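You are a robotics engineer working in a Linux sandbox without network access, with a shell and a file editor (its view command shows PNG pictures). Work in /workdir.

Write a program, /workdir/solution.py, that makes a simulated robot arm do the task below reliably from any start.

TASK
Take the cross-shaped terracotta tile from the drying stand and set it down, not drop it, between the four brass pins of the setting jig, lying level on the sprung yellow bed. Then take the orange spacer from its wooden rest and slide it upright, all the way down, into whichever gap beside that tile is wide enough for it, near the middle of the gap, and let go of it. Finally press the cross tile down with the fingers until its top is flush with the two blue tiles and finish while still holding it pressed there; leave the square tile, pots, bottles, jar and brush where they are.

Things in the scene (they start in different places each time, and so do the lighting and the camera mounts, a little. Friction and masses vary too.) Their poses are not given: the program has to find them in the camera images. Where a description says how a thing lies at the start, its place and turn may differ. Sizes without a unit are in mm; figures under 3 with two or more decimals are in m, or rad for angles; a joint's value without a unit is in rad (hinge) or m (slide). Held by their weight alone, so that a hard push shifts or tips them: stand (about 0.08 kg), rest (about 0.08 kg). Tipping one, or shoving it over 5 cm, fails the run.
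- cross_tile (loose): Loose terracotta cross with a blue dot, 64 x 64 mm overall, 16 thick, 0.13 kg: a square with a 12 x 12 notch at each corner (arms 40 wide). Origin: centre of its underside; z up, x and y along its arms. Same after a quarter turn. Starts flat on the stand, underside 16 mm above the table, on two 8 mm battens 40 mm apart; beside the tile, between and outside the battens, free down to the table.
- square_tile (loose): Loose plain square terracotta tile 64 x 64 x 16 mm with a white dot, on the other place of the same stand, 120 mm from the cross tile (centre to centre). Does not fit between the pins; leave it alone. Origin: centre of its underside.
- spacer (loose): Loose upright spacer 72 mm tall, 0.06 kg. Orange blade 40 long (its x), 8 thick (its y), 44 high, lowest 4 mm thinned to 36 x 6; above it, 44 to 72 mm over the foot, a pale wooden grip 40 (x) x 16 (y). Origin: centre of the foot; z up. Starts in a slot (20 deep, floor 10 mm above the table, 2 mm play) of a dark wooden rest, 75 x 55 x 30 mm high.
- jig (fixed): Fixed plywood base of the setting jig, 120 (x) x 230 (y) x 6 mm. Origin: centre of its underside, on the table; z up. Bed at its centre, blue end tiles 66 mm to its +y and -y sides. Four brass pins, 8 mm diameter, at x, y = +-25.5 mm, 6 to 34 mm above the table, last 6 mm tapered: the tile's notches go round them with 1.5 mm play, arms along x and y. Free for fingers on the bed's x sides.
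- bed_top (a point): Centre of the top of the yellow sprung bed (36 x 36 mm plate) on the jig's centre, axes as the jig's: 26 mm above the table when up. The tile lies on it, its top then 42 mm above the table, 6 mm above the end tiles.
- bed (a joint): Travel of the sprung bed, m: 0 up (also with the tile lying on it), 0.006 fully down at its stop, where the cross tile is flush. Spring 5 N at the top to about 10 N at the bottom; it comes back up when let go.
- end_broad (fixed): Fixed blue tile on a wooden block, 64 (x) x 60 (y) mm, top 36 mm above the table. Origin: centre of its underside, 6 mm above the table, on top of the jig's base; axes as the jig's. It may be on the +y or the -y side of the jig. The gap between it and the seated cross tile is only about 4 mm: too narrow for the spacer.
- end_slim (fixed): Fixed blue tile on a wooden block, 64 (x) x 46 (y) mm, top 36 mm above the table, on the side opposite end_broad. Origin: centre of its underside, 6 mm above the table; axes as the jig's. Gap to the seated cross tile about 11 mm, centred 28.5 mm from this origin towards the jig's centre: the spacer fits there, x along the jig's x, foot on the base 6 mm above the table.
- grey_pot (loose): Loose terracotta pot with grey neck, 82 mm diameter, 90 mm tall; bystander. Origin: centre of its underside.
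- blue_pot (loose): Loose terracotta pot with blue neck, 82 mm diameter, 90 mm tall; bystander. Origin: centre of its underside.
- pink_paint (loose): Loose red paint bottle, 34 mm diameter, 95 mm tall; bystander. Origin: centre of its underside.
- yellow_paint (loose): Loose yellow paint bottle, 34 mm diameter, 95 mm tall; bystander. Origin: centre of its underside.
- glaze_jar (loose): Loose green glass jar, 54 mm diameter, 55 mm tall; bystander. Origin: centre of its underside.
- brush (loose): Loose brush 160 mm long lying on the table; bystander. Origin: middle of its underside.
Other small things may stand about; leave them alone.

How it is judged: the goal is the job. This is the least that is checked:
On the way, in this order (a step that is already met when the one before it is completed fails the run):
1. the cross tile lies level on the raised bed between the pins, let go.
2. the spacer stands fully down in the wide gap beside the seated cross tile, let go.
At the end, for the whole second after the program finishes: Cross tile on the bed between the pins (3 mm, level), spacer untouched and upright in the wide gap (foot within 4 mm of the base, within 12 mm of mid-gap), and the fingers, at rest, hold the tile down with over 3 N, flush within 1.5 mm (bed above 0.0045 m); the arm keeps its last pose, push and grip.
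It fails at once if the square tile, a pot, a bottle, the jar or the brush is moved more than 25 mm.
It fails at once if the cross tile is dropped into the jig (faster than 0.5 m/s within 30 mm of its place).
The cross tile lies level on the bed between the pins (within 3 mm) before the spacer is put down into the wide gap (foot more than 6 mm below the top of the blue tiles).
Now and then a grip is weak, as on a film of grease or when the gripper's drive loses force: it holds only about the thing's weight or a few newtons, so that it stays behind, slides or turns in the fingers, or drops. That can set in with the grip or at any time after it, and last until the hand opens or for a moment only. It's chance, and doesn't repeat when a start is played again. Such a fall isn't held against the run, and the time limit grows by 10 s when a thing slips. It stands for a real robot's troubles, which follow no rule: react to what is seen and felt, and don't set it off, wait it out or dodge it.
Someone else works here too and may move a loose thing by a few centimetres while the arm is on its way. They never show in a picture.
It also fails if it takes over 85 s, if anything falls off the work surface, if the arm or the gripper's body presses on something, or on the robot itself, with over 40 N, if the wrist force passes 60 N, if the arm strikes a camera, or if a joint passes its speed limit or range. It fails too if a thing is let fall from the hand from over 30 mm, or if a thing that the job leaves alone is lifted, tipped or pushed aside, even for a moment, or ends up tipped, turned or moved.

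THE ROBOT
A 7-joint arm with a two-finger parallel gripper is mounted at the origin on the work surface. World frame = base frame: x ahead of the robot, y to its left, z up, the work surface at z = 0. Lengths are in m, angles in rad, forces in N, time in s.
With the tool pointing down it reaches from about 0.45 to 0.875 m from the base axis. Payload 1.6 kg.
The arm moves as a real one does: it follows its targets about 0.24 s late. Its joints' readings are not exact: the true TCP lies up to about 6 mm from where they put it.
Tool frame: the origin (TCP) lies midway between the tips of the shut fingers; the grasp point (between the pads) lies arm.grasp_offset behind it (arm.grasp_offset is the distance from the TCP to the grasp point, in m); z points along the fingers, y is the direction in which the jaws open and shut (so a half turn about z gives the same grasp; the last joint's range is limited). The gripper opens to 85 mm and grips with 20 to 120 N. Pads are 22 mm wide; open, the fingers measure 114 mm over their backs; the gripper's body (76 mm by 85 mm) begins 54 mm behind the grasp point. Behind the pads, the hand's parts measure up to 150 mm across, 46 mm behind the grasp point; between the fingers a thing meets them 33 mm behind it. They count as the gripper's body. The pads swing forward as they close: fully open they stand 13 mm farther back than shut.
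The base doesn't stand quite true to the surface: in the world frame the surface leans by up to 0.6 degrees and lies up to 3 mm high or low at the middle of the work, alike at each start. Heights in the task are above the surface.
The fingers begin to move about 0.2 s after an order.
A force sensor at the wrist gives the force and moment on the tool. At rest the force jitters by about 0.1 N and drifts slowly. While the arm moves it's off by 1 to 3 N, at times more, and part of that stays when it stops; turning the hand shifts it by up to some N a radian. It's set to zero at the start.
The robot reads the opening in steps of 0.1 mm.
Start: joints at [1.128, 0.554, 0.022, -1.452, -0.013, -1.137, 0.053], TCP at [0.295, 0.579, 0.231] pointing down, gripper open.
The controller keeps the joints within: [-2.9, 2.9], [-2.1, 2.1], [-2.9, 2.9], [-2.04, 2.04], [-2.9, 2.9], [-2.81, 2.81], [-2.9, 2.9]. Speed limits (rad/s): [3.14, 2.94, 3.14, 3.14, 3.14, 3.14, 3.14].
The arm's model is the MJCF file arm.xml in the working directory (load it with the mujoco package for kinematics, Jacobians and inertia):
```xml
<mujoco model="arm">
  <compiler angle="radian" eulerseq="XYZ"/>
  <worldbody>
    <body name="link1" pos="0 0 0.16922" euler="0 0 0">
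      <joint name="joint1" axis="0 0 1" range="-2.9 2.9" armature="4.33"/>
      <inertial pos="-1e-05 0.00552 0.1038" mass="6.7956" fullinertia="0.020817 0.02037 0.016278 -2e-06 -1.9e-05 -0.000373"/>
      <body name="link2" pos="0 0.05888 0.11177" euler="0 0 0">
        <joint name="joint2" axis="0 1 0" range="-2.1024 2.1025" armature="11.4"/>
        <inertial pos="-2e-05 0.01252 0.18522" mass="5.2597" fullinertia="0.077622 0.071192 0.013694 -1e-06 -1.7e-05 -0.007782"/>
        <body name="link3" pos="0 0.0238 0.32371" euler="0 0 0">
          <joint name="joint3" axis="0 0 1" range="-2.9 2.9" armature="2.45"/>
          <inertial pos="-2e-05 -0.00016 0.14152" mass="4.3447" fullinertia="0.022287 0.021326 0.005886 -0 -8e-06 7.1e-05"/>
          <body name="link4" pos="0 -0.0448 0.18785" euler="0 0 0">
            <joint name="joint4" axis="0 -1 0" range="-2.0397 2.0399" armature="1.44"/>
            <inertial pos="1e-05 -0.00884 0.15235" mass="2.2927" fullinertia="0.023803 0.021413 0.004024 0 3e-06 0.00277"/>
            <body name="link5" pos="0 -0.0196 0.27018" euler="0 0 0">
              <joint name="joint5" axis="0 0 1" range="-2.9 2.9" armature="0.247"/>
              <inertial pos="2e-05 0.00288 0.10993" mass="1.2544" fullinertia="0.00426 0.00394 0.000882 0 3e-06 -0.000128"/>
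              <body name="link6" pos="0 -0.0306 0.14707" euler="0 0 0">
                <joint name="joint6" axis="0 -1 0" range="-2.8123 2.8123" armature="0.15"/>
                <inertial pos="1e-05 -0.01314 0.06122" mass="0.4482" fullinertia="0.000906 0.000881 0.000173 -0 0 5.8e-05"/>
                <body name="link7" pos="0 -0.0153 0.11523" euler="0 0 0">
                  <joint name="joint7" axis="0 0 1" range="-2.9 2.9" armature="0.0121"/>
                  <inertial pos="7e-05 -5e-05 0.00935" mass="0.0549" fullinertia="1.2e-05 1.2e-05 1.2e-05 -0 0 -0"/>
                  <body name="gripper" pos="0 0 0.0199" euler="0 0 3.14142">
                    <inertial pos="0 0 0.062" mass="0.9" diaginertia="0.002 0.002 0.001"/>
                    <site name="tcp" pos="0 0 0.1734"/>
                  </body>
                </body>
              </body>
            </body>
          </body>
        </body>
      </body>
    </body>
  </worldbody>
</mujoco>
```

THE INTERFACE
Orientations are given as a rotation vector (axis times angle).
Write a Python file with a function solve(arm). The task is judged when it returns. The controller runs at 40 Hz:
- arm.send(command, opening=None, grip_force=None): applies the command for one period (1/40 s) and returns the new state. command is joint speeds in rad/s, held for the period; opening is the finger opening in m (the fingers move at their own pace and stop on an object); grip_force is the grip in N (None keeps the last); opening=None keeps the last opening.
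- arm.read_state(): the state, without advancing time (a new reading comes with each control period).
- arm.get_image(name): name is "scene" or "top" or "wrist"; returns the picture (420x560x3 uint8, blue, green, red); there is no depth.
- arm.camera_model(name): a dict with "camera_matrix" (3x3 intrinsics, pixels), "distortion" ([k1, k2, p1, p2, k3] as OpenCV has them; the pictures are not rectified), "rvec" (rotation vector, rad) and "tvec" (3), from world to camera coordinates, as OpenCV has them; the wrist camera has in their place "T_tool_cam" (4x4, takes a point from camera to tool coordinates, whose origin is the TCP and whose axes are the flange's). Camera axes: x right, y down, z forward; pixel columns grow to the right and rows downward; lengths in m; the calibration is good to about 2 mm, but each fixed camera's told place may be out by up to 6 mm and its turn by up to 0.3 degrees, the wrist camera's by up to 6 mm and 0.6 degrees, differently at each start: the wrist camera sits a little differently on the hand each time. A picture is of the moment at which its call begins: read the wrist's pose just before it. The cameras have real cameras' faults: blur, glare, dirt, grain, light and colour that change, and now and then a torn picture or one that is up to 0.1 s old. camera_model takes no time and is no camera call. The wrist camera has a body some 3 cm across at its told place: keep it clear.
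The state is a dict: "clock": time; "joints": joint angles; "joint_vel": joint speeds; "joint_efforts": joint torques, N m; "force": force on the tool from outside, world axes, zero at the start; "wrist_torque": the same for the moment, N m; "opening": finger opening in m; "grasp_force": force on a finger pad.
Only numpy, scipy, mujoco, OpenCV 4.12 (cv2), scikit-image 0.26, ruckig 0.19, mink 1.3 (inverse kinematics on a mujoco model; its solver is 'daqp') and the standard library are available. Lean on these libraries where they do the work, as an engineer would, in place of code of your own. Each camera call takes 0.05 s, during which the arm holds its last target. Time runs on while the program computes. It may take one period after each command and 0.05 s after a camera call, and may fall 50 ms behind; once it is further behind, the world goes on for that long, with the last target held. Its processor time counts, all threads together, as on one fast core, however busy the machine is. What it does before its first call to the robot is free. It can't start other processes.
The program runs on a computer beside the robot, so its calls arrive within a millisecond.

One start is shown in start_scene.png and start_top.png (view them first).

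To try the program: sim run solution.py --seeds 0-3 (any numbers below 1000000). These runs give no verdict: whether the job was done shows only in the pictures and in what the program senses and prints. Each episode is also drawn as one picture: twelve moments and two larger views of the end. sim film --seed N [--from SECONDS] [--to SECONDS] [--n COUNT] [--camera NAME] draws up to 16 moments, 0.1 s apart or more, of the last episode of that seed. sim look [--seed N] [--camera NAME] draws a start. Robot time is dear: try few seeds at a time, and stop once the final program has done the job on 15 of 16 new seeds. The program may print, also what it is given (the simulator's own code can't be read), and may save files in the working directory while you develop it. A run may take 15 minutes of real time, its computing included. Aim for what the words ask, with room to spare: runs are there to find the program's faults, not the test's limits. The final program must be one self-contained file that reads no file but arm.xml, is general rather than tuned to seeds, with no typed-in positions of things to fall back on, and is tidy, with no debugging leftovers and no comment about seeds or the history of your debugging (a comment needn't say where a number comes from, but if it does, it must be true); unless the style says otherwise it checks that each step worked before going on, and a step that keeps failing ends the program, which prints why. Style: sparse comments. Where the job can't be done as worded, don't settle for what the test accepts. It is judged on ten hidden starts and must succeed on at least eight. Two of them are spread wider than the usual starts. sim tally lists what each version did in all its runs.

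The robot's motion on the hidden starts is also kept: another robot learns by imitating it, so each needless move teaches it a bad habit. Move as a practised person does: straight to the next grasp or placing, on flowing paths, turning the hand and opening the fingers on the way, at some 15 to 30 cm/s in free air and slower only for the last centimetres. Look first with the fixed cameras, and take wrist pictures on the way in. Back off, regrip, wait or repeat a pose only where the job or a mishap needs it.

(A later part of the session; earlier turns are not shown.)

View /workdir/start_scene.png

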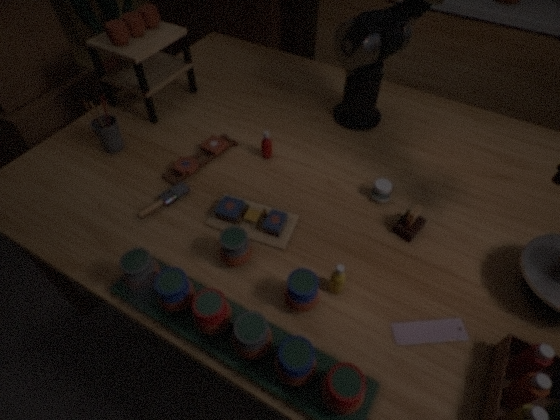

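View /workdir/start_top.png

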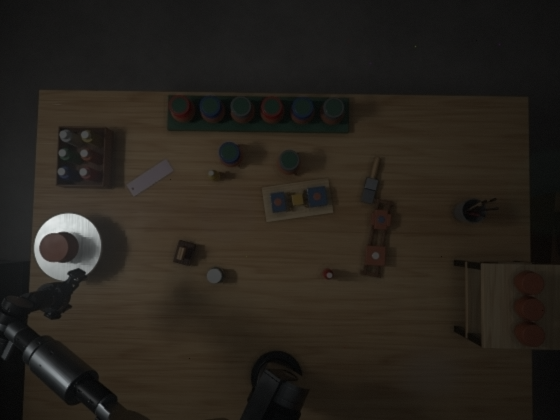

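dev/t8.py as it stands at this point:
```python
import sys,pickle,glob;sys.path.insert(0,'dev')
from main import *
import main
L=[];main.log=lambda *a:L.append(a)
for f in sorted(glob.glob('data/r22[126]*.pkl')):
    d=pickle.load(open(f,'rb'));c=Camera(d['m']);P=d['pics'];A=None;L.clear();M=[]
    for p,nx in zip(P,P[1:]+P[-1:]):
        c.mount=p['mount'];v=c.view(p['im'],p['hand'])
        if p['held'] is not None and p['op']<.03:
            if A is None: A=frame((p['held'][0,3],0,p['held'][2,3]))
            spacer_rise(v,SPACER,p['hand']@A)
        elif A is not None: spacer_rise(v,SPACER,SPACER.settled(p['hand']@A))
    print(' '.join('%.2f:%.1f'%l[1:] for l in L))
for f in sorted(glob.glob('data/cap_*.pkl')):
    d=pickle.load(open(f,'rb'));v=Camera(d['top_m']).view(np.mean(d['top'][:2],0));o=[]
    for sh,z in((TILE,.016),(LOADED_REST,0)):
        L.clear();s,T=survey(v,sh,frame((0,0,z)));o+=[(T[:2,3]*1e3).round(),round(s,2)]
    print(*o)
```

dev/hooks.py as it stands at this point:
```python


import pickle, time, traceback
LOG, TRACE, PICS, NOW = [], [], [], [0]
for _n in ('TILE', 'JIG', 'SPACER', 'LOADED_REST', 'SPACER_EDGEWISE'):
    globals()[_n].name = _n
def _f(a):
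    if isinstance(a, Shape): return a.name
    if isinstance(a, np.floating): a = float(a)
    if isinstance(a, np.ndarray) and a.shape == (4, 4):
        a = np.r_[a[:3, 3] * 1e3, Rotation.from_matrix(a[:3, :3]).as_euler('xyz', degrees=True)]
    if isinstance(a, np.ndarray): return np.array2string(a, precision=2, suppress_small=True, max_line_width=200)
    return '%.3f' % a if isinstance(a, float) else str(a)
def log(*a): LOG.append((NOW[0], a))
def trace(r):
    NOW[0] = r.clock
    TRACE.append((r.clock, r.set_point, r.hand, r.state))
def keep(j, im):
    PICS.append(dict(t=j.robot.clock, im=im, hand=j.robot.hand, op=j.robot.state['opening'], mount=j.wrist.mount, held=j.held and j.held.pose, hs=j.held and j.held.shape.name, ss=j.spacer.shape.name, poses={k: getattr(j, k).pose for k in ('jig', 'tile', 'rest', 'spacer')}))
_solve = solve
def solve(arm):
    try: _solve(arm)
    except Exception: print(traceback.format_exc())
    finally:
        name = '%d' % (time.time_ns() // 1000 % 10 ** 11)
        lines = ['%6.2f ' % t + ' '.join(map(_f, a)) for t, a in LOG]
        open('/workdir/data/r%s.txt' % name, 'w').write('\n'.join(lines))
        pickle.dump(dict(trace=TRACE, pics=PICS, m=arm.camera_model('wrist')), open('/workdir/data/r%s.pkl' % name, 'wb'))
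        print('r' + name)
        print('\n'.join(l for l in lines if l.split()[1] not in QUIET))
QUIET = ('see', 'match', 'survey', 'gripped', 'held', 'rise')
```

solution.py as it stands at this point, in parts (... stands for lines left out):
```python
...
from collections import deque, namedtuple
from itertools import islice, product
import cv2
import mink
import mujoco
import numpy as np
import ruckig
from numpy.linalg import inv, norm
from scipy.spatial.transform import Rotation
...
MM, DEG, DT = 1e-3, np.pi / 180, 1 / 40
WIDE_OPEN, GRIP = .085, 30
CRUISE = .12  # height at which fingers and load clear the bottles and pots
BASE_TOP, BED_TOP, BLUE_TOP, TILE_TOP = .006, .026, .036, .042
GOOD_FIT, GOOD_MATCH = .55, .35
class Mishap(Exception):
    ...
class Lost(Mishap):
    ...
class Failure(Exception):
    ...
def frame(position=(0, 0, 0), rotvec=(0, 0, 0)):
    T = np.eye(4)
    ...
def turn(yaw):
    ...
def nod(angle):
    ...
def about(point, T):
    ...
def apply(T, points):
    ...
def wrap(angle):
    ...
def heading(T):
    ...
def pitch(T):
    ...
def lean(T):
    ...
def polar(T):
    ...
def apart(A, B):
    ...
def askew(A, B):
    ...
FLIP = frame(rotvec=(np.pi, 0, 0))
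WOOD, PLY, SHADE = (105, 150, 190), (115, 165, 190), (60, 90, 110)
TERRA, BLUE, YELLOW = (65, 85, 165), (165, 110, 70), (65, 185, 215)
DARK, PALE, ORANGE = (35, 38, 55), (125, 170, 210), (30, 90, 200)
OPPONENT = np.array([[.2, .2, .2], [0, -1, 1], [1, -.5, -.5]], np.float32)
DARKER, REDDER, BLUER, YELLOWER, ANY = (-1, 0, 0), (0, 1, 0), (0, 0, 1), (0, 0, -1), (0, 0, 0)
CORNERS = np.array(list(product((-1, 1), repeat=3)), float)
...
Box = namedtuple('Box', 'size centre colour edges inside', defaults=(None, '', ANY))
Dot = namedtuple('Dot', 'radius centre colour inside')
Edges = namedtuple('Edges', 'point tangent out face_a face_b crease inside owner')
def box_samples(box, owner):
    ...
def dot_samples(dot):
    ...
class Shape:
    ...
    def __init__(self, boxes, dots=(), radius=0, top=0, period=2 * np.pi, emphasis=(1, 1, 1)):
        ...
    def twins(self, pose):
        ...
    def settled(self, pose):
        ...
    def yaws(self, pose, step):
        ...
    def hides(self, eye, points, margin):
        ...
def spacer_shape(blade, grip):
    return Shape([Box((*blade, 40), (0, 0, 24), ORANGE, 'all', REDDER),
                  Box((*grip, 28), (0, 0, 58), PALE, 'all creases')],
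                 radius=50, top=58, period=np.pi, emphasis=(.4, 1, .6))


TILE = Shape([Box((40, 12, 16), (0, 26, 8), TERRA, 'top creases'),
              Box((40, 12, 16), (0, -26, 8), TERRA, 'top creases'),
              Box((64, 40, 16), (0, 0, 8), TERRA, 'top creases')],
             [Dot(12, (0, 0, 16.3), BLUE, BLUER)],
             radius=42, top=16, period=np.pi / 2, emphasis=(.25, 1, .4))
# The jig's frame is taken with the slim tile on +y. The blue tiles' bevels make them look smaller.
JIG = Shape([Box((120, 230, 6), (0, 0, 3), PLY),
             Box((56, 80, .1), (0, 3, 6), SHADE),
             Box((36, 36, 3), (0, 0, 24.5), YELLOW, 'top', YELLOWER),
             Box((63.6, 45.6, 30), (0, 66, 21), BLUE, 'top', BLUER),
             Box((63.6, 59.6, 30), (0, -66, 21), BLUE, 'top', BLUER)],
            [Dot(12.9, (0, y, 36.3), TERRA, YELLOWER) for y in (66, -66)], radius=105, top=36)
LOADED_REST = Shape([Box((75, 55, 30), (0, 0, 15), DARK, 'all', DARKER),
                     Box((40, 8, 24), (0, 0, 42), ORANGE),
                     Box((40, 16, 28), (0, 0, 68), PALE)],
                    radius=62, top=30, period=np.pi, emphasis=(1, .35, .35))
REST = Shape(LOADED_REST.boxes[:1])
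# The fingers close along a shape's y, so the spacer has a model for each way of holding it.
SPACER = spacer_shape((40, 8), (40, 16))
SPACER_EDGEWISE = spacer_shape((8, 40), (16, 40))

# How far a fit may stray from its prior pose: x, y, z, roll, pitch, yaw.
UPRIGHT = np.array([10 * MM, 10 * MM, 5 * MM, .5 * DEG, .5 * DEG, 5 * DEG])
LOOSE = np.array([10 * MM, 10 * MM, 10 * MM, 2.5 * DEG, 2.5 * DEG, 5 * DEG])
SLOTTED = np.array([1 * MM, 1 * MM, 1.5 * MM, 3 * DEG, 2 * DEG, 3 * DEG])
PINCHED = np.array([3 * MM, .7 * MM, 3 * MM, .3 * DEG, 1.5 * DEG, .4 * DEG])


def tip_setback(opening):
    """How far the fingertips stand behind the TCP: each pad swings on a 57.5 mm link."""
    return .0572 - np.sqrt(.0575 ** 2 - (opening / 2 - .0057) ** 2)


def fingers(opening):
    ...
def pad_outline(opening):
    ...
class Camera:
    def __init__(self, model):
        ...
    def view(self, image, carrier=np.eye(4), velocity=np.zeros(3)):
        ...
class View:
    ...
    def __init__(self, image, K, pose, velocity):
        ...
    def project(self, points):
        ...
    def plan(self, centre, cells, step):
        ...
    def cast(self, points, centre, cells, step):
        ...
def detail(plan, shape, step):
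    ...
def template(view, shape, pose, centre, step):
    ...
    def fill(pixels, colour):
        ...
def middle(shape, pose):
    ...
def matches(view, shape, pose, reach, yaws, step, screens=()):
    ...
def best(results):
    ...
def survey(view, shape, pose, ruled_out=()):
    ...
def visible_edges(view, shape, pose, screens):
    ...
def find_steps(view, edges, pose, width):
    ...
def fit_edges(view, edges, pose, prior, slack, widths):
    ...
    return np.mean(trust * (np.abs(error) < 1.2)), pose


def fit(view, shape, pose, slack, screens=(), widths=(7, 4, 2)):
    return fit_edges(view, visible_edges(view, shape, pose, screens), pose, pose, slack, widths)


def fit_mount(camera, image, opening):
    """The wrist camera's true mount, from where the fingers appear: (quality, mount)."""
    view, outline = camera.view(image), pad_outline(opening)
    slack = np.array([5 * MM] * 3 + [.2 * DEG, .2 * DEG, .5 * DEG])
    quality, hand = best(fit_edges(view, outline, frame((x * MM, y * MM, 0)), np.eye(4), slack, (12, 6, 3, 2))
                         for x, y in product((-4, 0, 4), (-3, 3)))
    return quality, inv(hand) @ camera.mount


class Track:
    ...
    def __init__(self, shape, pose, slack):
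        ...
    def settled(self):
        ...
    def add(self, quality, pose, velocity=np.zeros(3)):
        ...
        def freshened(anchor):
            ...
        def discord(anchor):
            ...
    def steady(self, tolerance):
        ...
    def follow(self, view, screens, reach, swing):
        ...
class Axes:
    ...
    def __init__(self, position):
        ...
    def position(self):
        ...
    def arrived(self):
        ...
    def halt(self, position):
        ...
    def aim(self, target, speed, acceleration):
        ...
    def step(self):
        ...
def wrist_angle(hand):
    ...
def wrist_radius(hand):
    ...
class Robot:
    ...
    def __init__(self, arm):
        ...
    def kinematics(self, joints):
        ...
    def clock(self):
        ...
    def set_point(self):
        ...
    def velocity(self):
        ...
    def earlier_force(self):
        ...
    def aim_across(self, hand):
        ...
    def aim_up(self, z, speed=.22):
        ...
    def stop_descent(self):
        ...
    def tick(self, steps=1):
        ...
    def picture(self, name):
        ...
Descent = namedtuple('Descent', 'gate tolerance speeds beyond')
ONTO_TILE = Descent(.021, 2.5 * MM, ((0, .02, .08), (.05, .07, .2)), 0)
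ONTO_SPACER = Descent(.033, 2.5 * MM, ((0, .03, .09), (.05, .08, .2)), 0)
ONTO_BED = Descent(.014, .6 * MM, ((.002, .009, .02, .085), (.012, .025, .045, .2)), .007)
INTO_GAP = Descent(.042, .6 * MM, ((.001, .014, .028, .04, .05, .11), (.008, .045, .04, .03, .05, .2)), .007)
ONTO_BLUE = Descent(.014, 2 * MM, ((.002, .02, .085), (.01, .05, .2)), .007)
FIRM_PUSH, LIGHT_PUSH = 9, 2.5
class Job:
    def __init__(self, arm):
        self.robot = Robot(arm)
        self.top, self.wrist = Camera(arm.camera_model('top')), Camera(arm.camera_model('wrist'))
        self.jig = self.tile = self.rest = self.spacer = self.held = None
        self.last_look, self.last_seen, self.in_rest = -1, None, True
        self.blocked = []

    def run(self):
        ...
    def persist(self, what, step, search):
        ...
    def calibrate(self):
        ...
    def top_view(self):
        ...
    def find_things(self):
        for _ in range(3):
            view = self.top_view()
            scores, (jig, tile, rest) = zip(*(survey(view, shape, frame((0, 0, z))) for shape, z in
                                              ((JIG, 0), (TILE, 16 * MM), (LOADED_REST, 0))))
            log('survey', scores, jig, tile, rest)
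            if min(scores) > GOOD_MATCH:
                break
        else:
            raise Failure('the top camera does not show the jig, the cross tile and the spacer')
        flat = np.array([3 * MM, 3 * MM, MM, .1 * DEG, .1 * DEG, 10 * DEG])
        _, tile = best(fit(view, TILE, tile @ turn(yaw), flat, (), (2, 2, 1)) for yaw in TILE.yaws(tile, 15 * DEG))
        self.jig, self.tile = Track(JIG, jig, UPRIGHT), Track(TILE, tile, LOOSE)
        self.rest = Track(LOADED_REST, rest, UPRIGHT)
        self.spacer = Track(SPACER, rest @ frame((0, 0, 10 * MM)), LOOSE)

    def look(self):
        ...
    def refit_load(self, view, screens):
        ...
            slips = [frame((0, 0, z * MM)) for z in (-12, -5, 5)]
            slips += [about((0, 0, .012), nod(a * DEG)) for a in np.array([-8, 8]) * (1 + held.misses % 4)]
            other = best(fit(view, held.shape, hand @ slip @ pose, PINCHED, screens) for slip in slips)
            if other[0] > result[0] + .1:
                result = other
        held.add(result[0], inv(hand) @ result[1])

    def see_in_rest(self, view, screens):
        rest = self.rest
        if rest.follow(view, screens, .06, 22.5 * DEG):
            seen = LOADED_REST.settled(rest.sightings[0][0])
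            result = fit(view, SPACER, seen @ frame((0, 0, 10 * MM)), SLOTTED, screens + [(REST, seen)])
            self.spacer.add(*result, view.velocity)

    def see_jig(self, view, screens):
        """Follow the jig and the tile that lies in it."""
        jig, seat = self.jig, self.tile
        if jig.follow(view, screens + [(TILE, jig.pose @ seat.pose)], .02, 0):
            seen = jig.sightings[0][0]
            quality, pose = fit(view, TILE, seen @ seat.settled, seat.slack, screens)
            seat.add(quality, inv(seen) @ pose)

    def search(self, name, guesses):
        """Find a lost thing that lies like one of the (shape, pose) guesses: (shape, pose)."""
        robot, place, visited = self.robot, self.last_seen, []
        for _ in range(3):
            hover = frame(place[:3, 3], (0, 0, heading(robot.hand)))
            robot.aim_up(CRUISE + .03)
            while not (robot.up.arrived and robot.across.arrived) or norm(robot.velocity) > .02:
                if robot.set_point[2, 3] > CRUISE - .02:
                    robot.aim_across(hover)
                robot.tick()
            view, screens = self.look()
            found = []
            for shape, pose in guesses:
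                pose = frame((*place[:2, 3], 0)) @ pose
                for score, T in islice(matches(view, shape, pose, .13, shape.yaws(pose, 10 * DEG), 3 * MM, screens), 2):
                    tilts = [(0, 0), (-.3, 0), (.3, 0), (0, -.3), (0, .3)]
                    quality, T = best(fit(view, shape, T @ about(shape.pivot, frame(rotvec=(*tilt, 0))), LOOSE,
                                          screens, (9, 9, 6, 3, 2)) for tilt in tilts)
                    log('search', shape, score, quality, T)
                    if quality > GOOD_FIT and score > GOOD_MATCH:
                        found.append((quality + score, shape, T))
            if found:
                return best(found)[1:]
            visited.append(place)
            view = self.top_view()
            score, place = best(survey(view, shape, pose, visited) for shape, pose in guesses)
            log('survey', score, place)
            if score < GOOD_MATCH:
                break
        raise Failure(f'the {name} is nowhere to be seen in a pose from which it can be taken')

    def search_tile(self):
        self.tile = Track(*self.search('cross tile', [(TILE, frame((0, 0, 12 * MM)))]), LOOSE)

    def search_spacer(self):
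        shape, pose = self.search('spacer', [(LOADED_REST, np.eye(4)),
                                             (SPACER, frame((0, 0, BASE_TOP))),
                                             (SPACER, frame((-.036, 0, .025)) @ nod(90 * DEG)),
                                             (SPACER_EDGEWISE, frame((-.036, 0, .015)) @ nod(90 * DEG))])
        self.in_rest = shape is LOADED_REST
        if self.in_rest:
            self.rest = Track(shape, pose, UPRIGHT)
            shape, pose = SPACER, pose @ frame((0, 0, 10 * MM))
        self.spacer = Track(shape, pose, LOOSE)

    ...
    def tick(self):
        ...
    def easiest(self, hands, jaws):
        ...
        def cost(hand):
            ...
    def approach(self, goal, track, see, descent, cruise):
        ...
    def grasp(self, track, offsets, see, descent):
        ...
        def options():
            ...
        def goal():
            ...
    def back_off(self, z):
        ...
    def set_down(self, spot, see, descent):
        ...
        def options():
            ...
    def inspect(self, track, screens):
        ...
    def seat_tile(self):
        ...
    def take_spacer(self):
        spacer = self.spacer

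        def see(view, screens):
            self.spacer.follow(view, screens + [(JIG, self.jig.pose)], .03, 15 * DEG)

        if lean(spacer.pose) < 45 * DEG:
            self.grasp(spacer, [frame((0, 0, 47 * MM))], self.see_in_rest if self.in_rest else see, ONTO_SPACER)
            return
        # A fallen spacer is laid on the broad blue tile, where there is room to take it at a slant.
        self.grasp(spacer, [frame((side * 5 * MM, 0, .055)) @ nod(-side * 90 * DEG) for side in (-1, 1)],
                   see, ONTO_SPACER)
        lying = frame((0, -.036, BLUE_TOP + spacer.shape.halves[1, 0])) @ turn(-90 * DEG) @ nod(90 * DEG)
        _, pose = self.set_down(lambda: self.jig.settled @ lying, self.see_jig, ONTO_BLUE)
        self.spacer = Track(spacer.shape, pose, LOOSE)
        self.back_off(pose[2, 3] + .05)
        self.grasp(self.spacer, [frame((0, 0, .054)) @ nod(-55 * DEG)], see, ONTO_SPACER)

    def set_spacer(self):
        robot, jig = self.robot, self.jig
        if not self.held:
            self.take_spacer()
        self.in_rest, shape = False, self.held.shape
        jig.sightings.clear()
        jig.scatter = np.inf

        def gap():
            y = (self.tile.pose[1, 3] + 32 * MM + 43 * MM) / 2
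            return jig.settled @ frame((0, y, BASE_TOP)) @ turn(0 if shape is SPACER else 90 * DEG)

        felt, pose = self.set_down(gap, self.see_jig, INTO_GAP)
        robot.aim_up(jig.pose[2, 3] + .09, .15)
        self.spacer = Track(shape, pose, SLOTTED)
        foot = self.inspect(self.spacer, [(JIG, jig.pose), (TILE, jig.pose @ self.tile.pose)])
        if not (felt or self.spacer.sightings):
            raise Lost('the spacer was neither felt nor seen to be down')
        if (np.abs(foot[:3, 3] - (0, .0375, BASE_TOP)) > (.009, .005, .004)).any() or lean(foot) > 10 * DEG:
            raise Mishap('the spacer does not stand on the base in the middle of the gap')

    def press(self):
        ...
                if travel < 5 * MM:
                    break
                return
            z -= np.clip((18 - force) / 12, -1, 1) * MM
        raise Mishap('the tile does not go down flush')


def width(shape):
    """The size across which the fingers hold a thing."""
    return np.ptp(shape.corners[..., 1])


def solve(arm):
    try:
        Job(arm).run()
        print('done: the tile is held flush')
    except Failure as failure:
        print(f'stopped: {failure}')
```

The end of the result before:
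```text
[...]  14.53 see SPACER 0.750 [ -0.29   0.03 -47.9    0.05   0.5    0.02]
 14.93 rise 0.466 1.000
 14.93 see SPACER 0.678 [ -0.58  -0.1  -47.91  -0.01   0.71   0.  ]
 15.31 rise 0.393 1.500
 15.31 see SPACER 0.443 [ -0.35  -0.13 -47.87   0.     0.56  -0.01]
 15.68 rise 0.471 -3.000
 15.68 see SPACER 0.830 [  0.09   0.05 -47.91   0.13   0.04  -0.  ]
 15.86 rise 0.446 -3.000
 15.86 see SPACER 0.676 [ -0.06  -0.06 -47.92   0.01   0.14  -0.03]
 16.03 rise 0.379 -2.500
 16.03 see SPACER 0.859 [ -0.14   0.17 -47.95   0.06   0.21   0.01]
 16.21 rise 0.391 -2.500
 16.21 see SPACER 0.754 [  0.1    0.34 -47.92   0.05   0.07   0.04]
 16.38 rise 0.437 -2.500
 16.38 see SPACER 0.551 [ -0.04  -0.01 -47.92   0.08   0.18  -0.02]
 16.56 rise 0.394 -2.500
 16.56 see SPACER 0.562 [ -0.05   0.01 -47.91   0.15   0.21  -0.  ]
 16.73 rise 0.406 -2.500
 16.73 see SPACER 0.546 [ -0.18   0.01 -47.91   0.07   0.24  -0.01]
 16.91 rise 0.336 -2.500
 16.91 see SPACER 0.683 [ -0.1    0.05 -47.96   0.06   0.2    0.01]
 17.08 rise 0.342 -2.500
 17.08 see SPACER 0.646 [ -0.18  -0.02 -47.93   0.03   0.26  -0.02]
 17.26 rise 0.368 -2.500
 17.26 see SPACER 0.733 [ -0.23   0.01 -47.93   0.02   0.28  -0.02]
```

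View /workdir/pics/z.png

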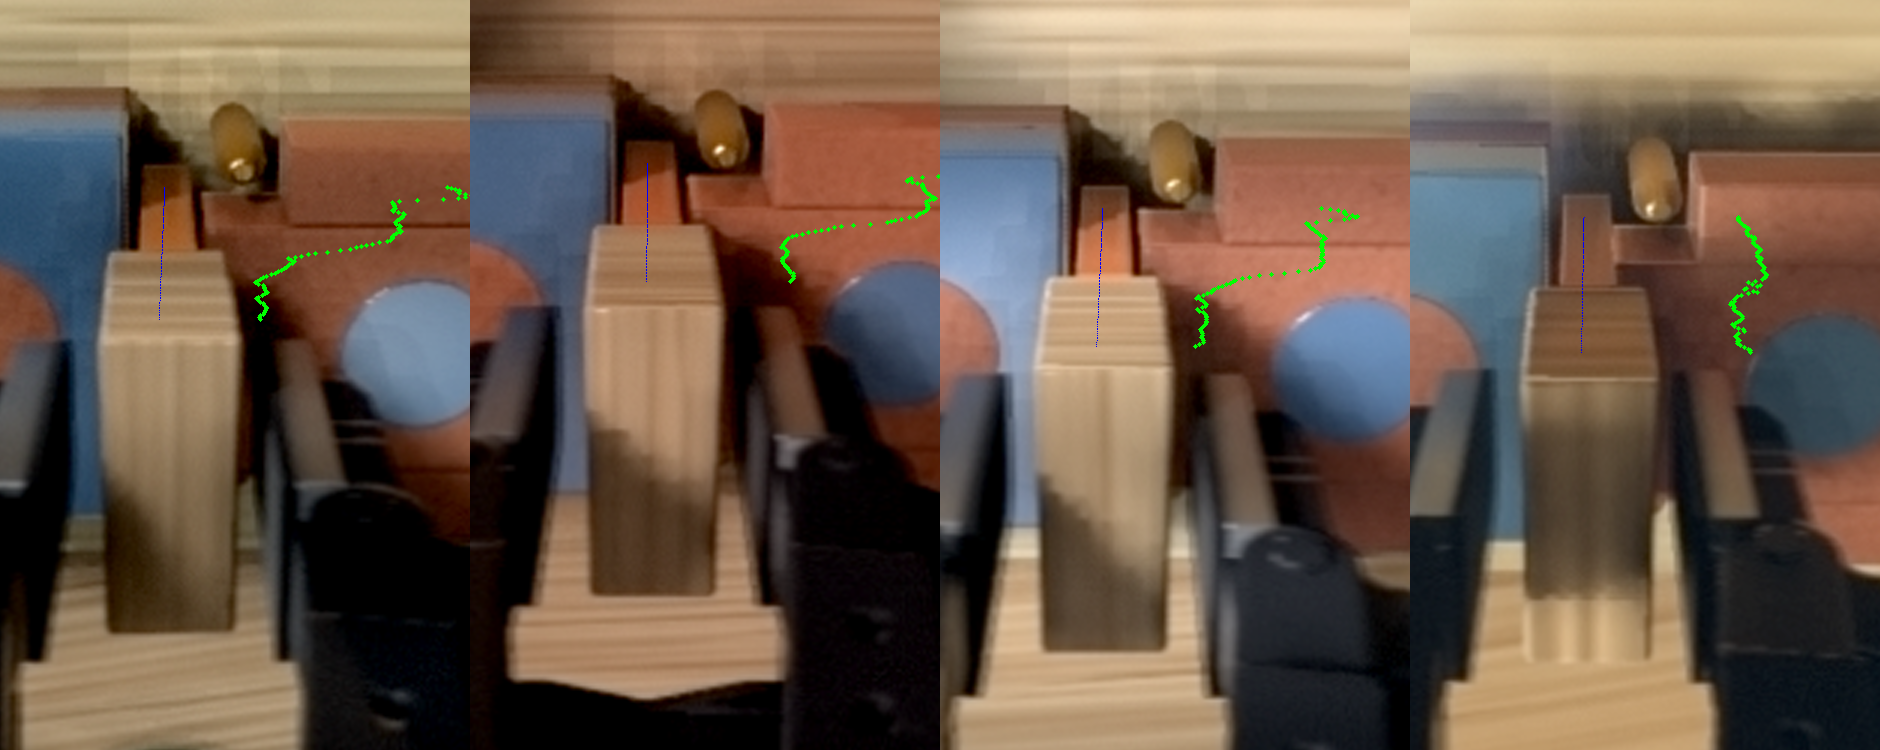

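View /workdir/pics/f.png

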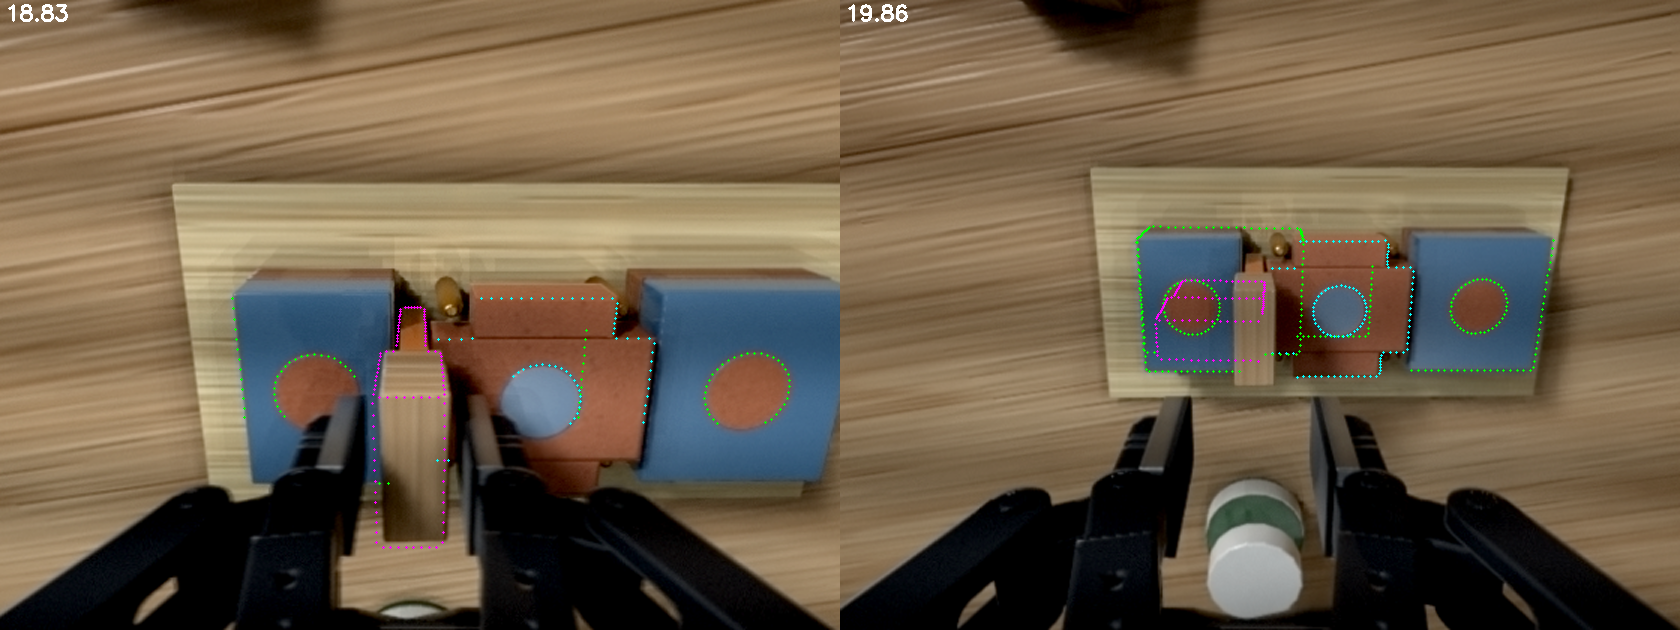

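```bash
cd /workdir; python - <<'E'
s=open('dev/main.py').read()
def rep(a,b):
    global s
    assert s.count(a)==1,(s.count(a),a); s=s.replace(a,b)
a=s.index("    drop = np.convolve");b=s.index("def fit_mount(")
s=s[:a]+"""    drop = np.convolve(redness, np.repeat([-1, 0, 1], [12, 1, 12]) / 12, 'valid')
    log('rise', drop.max(), rises[12 + drop.argmax()] / MM)
    return rises[12 + drop.argmax()] if drop.max() > .12 else None


"""+s[b:]
rep("rises = np.arange(-28, 22, .5) * MM","rises = np.arange(-29, 25, .5) * MM")
rep("if abs(np.median(self.rises)) > 5 * MM:","if not -2 * MM < np.median(self.rises) < 5 * MM:")
rep("""        if self.in_rest:
            self.rest = Track(shape, pose, UPRIGHT)
            shape, pose = SPACER, pose @ frame((0, 0, 10 * MM))
        self.spacer = Track(shape, pose, LOOSE)
""","""        if shape.rival:
            self.socket = Track(shape, pose, UPRIGHT)
            self.spacer = Track(SPACER, pose @ frame((0, 0, slot_floor(shape))), LOOSE)
        else:
            self.socket, self.spacer = None, Track(shape, pose, LOOSE)
""")
rep("        self.in_rest = shape is LOADED_REST\n","")
rep("""(SPACER, frame((0, 0, BASE_TOP))),
""","""(LOADED_GAP, frame((0, 0, self.jig.pose[2, 3]))),
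""")
a=s.index("REST = Shape([Box((75");b=s.index("# The fingers close along")
s=s[:a]+"""REST = Shape([Box((75, 55, 30), (0, 0, 15), DARK, 'all', DARKER)], radius=62, emphasis=(1, .35, .35))
LOADED_REST = Shape(REST.boxes + [Box((40, 8, 24), (0, 0, 42), ORANGE), Box((40, 16, 28), (0, 0, 68), PALE)],
                    radius=62, top=30, period=np.pi, emphasis=(1, .35, .35), rival=REST)
GAP = Shape([Box((63.6, 45.6, 30), (0, 28.5, 21), BLUE, 'top', BLUER),
             Box((64, 40, 16), (0, -37.5, 34), TERRA), Box((40, 64, 16), (0, -37.5, 34), TERRA)], radius=40)
LOADED_GAP = Shape(GAP.boxes + [Box((40, 8, 8), (0, 0, 46), ORANGE), Box((40, 16, 28), (0, 0, 64), PALE)],
                   [Dot(12.9, (0, 28.5, 36.3), TERRA, YELLOWER)], radius=40, top=36, rival=GAP)
"""+s[b:]
rep("def tip_setback(",'''def width(shape):
    """The size across which the fingers hold a thing."""
    return np.ptp(shape.corners[..., 1])


def slot_floor(socket):
    """The height of the spacer's foot in the rest or the gap."""
    return socket.corners[..., 2].max() - 72 * MM


def tip_setback(''')
a=s.rindex("def width(shape)");b=s.index("def solve(arm)")
s=s[:a]+s[b:]
a=s.index("    def see_in_rest");b=s.index("    def see_jig")
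s=s[:a]+'''    def see_spacer(self, view, screens):
        """Follow the spacer, by way of the rest or gap that it stands in, if any."""
        socket = self.socket
        if not socket:
            self.spacer.follow(view, screens + [(JIG, self.jig.pose)], .03, 15 * DEG)
        elif socket.follow(view, screens, .06, 22.5 * DEG):
            seen = socket.shape.settled(socket.sightings[0][0])
            foot = seen @ frame((0, 0, slot_floor(socket.shape)))
            self.spacer.add(*fit(view, SPACER, foot, SLOTTED, screens + [(socket.shape.rival, seen)]), view.velocity)

'''+s[b:]
rep("self.rest = Track(LOADED_REST, rest, UPRIGHT)\n        self.spacer = Track(SPACER, rest @ frame((0, 0, 10 * MM)), LOOSE)","self.socket = Track(LOADED_REST, rest, UPRIGHT)\n        self.spacer = Track(SPACER, rest @ frame((0, 0, slot_floor(LOADED_REST))), LOOSE)")
rep("self.tile = self.rest = self.spacer","self.tile = self.socket = self.spacer")
rep("self.last_look, self.last_seen, self.in_rest = -1, None, True\n        self.blocked = []","self.last_look, self.last_seen, self.blocked = -1, None, []")
rep("""        spacer = self.spacer

        def see(view, screens):
            self.spacer.follow(view, screens + [(JIG, self.jig.pose)], .03, 15 * DEG)

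""","""        spacer, see = self.spacer, self.see_spacer
""")
rep("self.see_in_rest if self.in_rest else see, ONTO","see, ONTO")
rep("self.in_rest, shape = False, self.held.shape","shape = self.held.shape")
rep("        self.spacer = Track(shape, pose, LOOSE)\n        rises","        rises")
rep("score > (.7 if shape is TILE else GOOD_MATCH):","score > sure:")
rep("def search(self, name, guesses):","def search(self, name, sure, guesses):")
rep("self.search('cross tile', [","self.search('cross tile', .7, [")
s=s.replace("self.search('spacer', [","self.search('spacer', .45, [")
rep("            if score < GOOD_MATCH:\n                break","            if score < sure or apart(place, self.last_seen) > .3:\n                break")
open('dev/main.py','w').write(s)
s=open('dev/hooks.py').read().replace("'SPACER_EDGEWISE')","'SPACER_EDGEWISE', 'LOADED_GAP')").replace("getattr(j, k).pose for k in ('jig', 'tile', 'rest', 'spacer')","getattr(j, k.replace('rest', 'socket')).pose if getattr(j, k.replace('rest', 'socket')) else frame((5, 5, 0)) for k in ('jig', 'tile', 'rest', 'spacer')");open('dev/hooks.py','w').write(s)
E
cat > dev/drop.py <<'E'

# Test harness: lets go of the load once, to exercise the recovery.
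_tick = Job.tick
_D = dict(t0=None, done=False)
def _drop_tick(self):
    r = self.robot
    if self.held and not _D['done'] and (self.held.shape is TILE) == (WHAT == 'tile'):
        _D['t0'] = _D['t0'] or r.clock
        if WHEN(self, r.clock - _D['t0']):
            _D['done'] = True; log('DROP', r.hand)
            r.opening = width(self.held.shape) + .004
            for _ in range(8): r.tick()
            r.opening = 0
    _tick(self)
Job.tick = _drop_tick
E
sed -i 's/main.log=/main.log=/; s/r22\[126\]\*/r22[12689]*/' dev/t8.py; python dev/t8.py | grep : | cut -c1-190 | tail -12
(cat dev/main.py dev/hooks.py dev/drop.py; echo "WHAT='spacer'; WHEN=lambda j,t: t>1.5") > dev/rund.py; sim run dev/rund.py --seeds 20-21 | grep -v drawn
```

```text
0.72:1.5 0.70:0.5 0.57:1.5 0.64:1.5 0.60:1.5 0.61:1.5 0.62:1.5 0.61:1.5 0.59:1.5 0.56:2.0 0.46:3.0 0.49:3.0 0.42:3.5 0.40:3.0 0.40:3.5 0.39:3.0 0.42:3.5 0.36:3.5 0.36:4.0 0.35:6.0 0.34:5.5 0
0.62:0.5 0.62:0.5 0.50:1.0 0.62:0.5 0.54:1.0 0.54:1.0 0.55:1.0 0.53:1.0 0.53:1.0 0.52:1.0 0.51:1.5 0.46:1.5 0.46:1.5 0.47:1.5 0.45:1.5 0.46:1.5 0.44:1.5 0.44:1.5 0.44:1.5 0.44:1.5 0.45:1.5
0.67:0.0 0.67:0.0 0.44:0.5 0.42:0.0 0.39:0.5 0.40:0.0 0.41:0.0 0.42:0.0 0.34:0.0 0.32:0.0 0.42:0.0 0.37:0.0 0.39:0.0 0.38:0.5 0.34:0.0 0.39:0.0 0.36:0.0 0.38:0.5 0.32:0.5
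0.61:0.0 0.71:0.0 0.40:1.0 0.40:1.0 0.43:1.0 0.44:1.0 0.43:1.0 0.42:1.0 0.45:1.0 0.48:1.0 0.43:0.5 0.48:1.0 0.48:1.0 0.46:1.0 0.45:1.0 0.44:1.0 0.46:0.5 0.47:1.0 0.45:1.0 0.44:1.0 0.40:1.0 0
0.65:-0.5 0.62:-0.5 0.51:0.5 0.50:0.0 0.48:0.0 0.48:0.0 0.49:0.0 0.49:0.0 0.48:0.0 0.47:0.0 0.47:0.0 0.47:0.0 0.48:0.0 0.48:0.0 0.47:0.0 0.46:0.0 0.46:0.0 0.47:0.0 0.46:0.0
0.67:0.0 0.68:0.0 0.58:0.5 0.57:0.5 0.56:1.0 0.50:1.0 0.47:1.0 0.47:1.5 0.50:1.0 0.47:1.5 0.45:1.5 0.42:1.5 0.46:1.0 0.45:1.0 0.44:1.5 0.46:1.5 0.45:1.0 0.42:1.5 0.44:1.0 0.41:1.5 0.39:1.0
0.71:0.5 0.71:0.5 0.58:1.0 0.59:1.0 0.60:1.0 0.59:0.5 0.60:0.0 0.59:0.5 0.60:0.5 0.59:0.5 0.57:0.5 0.55:0.5 0.45:0.0 0.33:0.0 0.36:0.0 0.37:0.0 0.39:0.0 0.39:0.0 0.36:0.0 0.34:0.0 0.36:0.0 0
0.71:1.0 0.63:0.5 0.54:1.0 0.65:-3.0 0.61:-3.0 0.53:-2.5 0.54:-2.5 0.60:-2.5 0.54:-2.5 0.56:-2.5 0.47:-2.5 0.47:-2.5 0.51:-2.5 0.46:-2.5 0.51:-2.5 0.46:-2.5 0.46:-2.5 0.46:-2.5 0.52:-1.5 0.4
0.82:1.5 0.81:1.5 0.62:2.0 0.66:1.5 0.68:1.5 0.69:1.5 0.64:1.5 0.63:1.5 0.64:1.5 0.62:1.5 0.60:1.5 0.58:1.5 0.59:1.5 0.57:1.5 0.58:1.5 0.60:1.5 0.58:1.5 0.57:1.5 0.56:1.5 0.57:1.5 0.55:2.5 0
0.93:1.0 0.76:1.0 0.40:-1.0 0.43:-4.0 0.57:-4.0 0.69:-4.0 0.61:-3.5 0.67:-4.0 0.61:-4.0 0.62:-4.5 0.66:-4.5 0.62:-4.0 0.67:-4.0 0.60:-3.5 0.55:-3.5 0.52:-3.5 0.52:-3.5 0.55:-3.5 0.52:-3.5 0.
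0.74:-2.0 0.72:-2.0 0.62:-1.5 0.62:-1.5 0.61:-1.5 0.57:-1.5 0.58:-1.5 0.59:-1.5 0.56:-1.5 0.57:-1.5 0.57:-1.0 0.55:-1.0 0.56:-1.5 0.54:-1.5 0.55:-1.5 0.54:-1.5 0.53:-1.5 0.52:-1.0 0.53:-1.0 
1.03:-0.5 1.04:-0.5 0.54:0.5 0.58:0.5 0.57:1.0 0.58:1.0 0.61:1.0 0.61:0.5 0.63:0.5 0.60:1.0 0.61:0.5 0.57:0.5 0.59:0.5 0.55:1.0 0.56:0.5 0.58:0.5 0.55:0.5 0.52:1.0 0.52:1.0 0.53:0.5
seed 20: stopped at 33.34 s: the program stopped with an error, or used up its computing time (33.34 s, 1.77 s of it while the program computed)
  peaks (forces smoothed over 0.04 s; joint_speed as a share of its limit): {'wrist_N': 11.67, 'joint_speed': 0.63}
  printed:
    Traceback (most recent call last):
      File "/workdir/dev/rund.py", line 1104, in solve
        pickle.dump(dict(trace=TRACE, pics=PICS, m=arm.camera_model('wrist')), open('/workdir/data/r%s.pkl' % name, 'wb'))
        ~~~~~~~~~~~^^^^^^^^^^^^^^^^^^^^^^^^^^^^^^^^^^^^^^^^^^^^^^^^^^^^^^^^^^^^^^^^^^^^^^^^^^^^^^^^^^^^^^^^^^^^^^^^^^^^^^^
    OSError: [Errno 27] File too large
    16.3 s, trying to set the spacer: it slipped out of the fingers
    20.5 s, trying to set the spacer: the wrist camera gets no steady sight of the goal
    27.6 s, trying to set the spacer: the wrist camera gets no steady sight of the goal
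    31.9 s, trying to set the spacer: the wrist camera gets no steady sight of the goal
    stopped: could not set the spacer in four tries
seed 21: ran (31.93 s, 1.73 s of it while the program computed)
  peaks (forces smoothed over 0.04 s; joint_speed as a share of its limit): {'wrist_N': 15.6, 'joint_speed': 0.47}
  printed:
    16.7 s, trying to set the spacer: it slipped out of the fingers
    21.4 s, trying to set the spacer: the wrist camera gets no steady sight of the goal
    25.5 s, trying to set the spacer: the wrist camera gets no steady sight of the goal
    29.6 s, trying to set the spacer: the wrist camera gets no steady sight of the goal
    stopped: could not set the spacer in four tries
    r23143118869
     10.15 touch 0.234 [-0.74  0.2   4.29]
     10.60 inspect [ -0.06   0.58  25.15  -0.51   0.12 -89.9 ]
     16.23 DROP [560.   260.22 167.67  -0.05   0.04  -8.21]
     16.70 MISHAP it slipped out of the fingers
     18.18 search LOADED_REST 0.130 0.441 [522.88  11.85  10.26   0.21  16.91  79.29]
     18.18 search LOADED_REST 0.124 0.167 [486.75 236.38  -3.01   2.32 -17.34 135.63]
     18.18 search LOADED_GAP 0.710 0.885 [ 481.31   16.5    -1.26    0.9    -0.85 -100.56]
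     18.18 search LOADED_GAP 0.221 0.325 [ 665.49  133.16    4.38   -0.49   17.03 -121.78]
     18.18 search SPACER 0.518 0.404 [ 555.88   97.74   34.28 -179.16   71.41  -84.01]
     18.18 search SPACER 0.394 0.430 [ 558.51  136.55   20.84  -30.84   76.31 -110.75]
     18.18 search SPACER_EDGEWISE 0.891 0.498 [ 542.03  112.82   22.08  172.     71.92 -176.27]
     18.18 search SPACER_EDGEWISE 0.795 0.452 [ 596.58  122.35   29.18    3.49   72.83 -165.91]
     21.43 MISHAP the wrist camera gets no steady sight of the goal
     22.11 search LOADED_REST 0.109 0.122 [379.86 134.17   2.84  -0.02 -17.24 170.32]
     22.11 search LOADED_REST 0.255 0.249 [ 518.33 -122.41   -6.49   -0.67   17.31   80.81]
     22.11 search LOADED_GAP 0.770 0.789 [513.04  41.26   0.16   0.8   -0.09 169.24]
     22.11 search LOADED_GAP 0.618 0.325 [464.08 -35.77   4.36   2.17  16.72 -53.39]
     22.11 search SPACER 0.452 0.691 [544.86  82.6   24.74 -90.38  77.73  -2.22]
     22.11 search SPACER 0.410 0.364 [531.56  -6.86  22.7   14.47  89.13 142.05]
     22.11 search SPACER_EDGEWISE 0.322 0.383 [511.49 127.65  17.23 -88.48  89.22 -88.16]
     22.11 search SPACER_EDGEWISE 0.292 0.593 [ 488.35  -91.72   58.51  175.21   74.83 -103.31]
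     25.53 MISHAP the wrist camera gets no steady sight of the goal
     26.21 search LOADED_REST 0.127 0.603 [516.73   5.01 -24.75 -17.01  -2.88  79.32]
     26.21 search LOADED_REST 0.303 0.480 [563.25  76.98  21.35   0.16  14.54   1.27]
     26.21 search LOADED_GAP 0.717 0.619 [468.46  15.94   1.18 -16.87  -2.53 -97.55]
     26.21 search LOADED_GAP 0.633 0.595 [ 459.81 -101.77   -2.53   -0.28    0.04 -125.49]
     26.21 search SPACER 0.518 0.457 [550.8   92.34  11.17  -3.27  73.64  91.46]
     26.21 search SPACER 0.406 0.274 [680.48 111.84  44.03 175.05  74.55 -35.04]
     26.21 search SPACER_EDGEWISE 0.766 0.407 [ 560.5   101.98  -13.64 -141.12   87.92  -40.36]
     26.21 search SPACER_EDGEWISE 0.541 0.681 [561.82 142.01   3.03  45.    85.19 -34.99]
     29.58 MISHAP the wrist camera gets no steady sight of the goal
     30.26 search LOADED_REST 0.102 0.135 [378.04 132.46  -1.75   0.89 -17.26 166.94]
     30.26 search LOADED_REST 0.243 0.282 [ 519.01 -109.75  -13.41   -3.44   17.09   74.48]
     30.26 search LOADED_GAP 0.777 0.793 [513.05  41.27   0.29   0.69  -0.15 169.15]
     30.26 search LOADED_GAP 0.622 0.628 [ 476.53   33.22    8.1   -15.57    0.46 -120.76]
     30.26 search SPACER 0.464 0.492 [545.74 129.67  25.22  87.2   80.08 -21.73]
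     30.26 search SPACER 0.409 0.335 [516.47  11.05 -15.58  13.4   73.   125.91]
     30.26 search SPACER_EDGEWISE 0.310 0.444 [511.64 133.1   17.2  -87.1   89.23 -86.74]
     30.26 search SPACER_EDGEWISE 0.292 0.463 [ 497.69 -147.27   32.19  175.47   72.53  -56.54]
2 run
```

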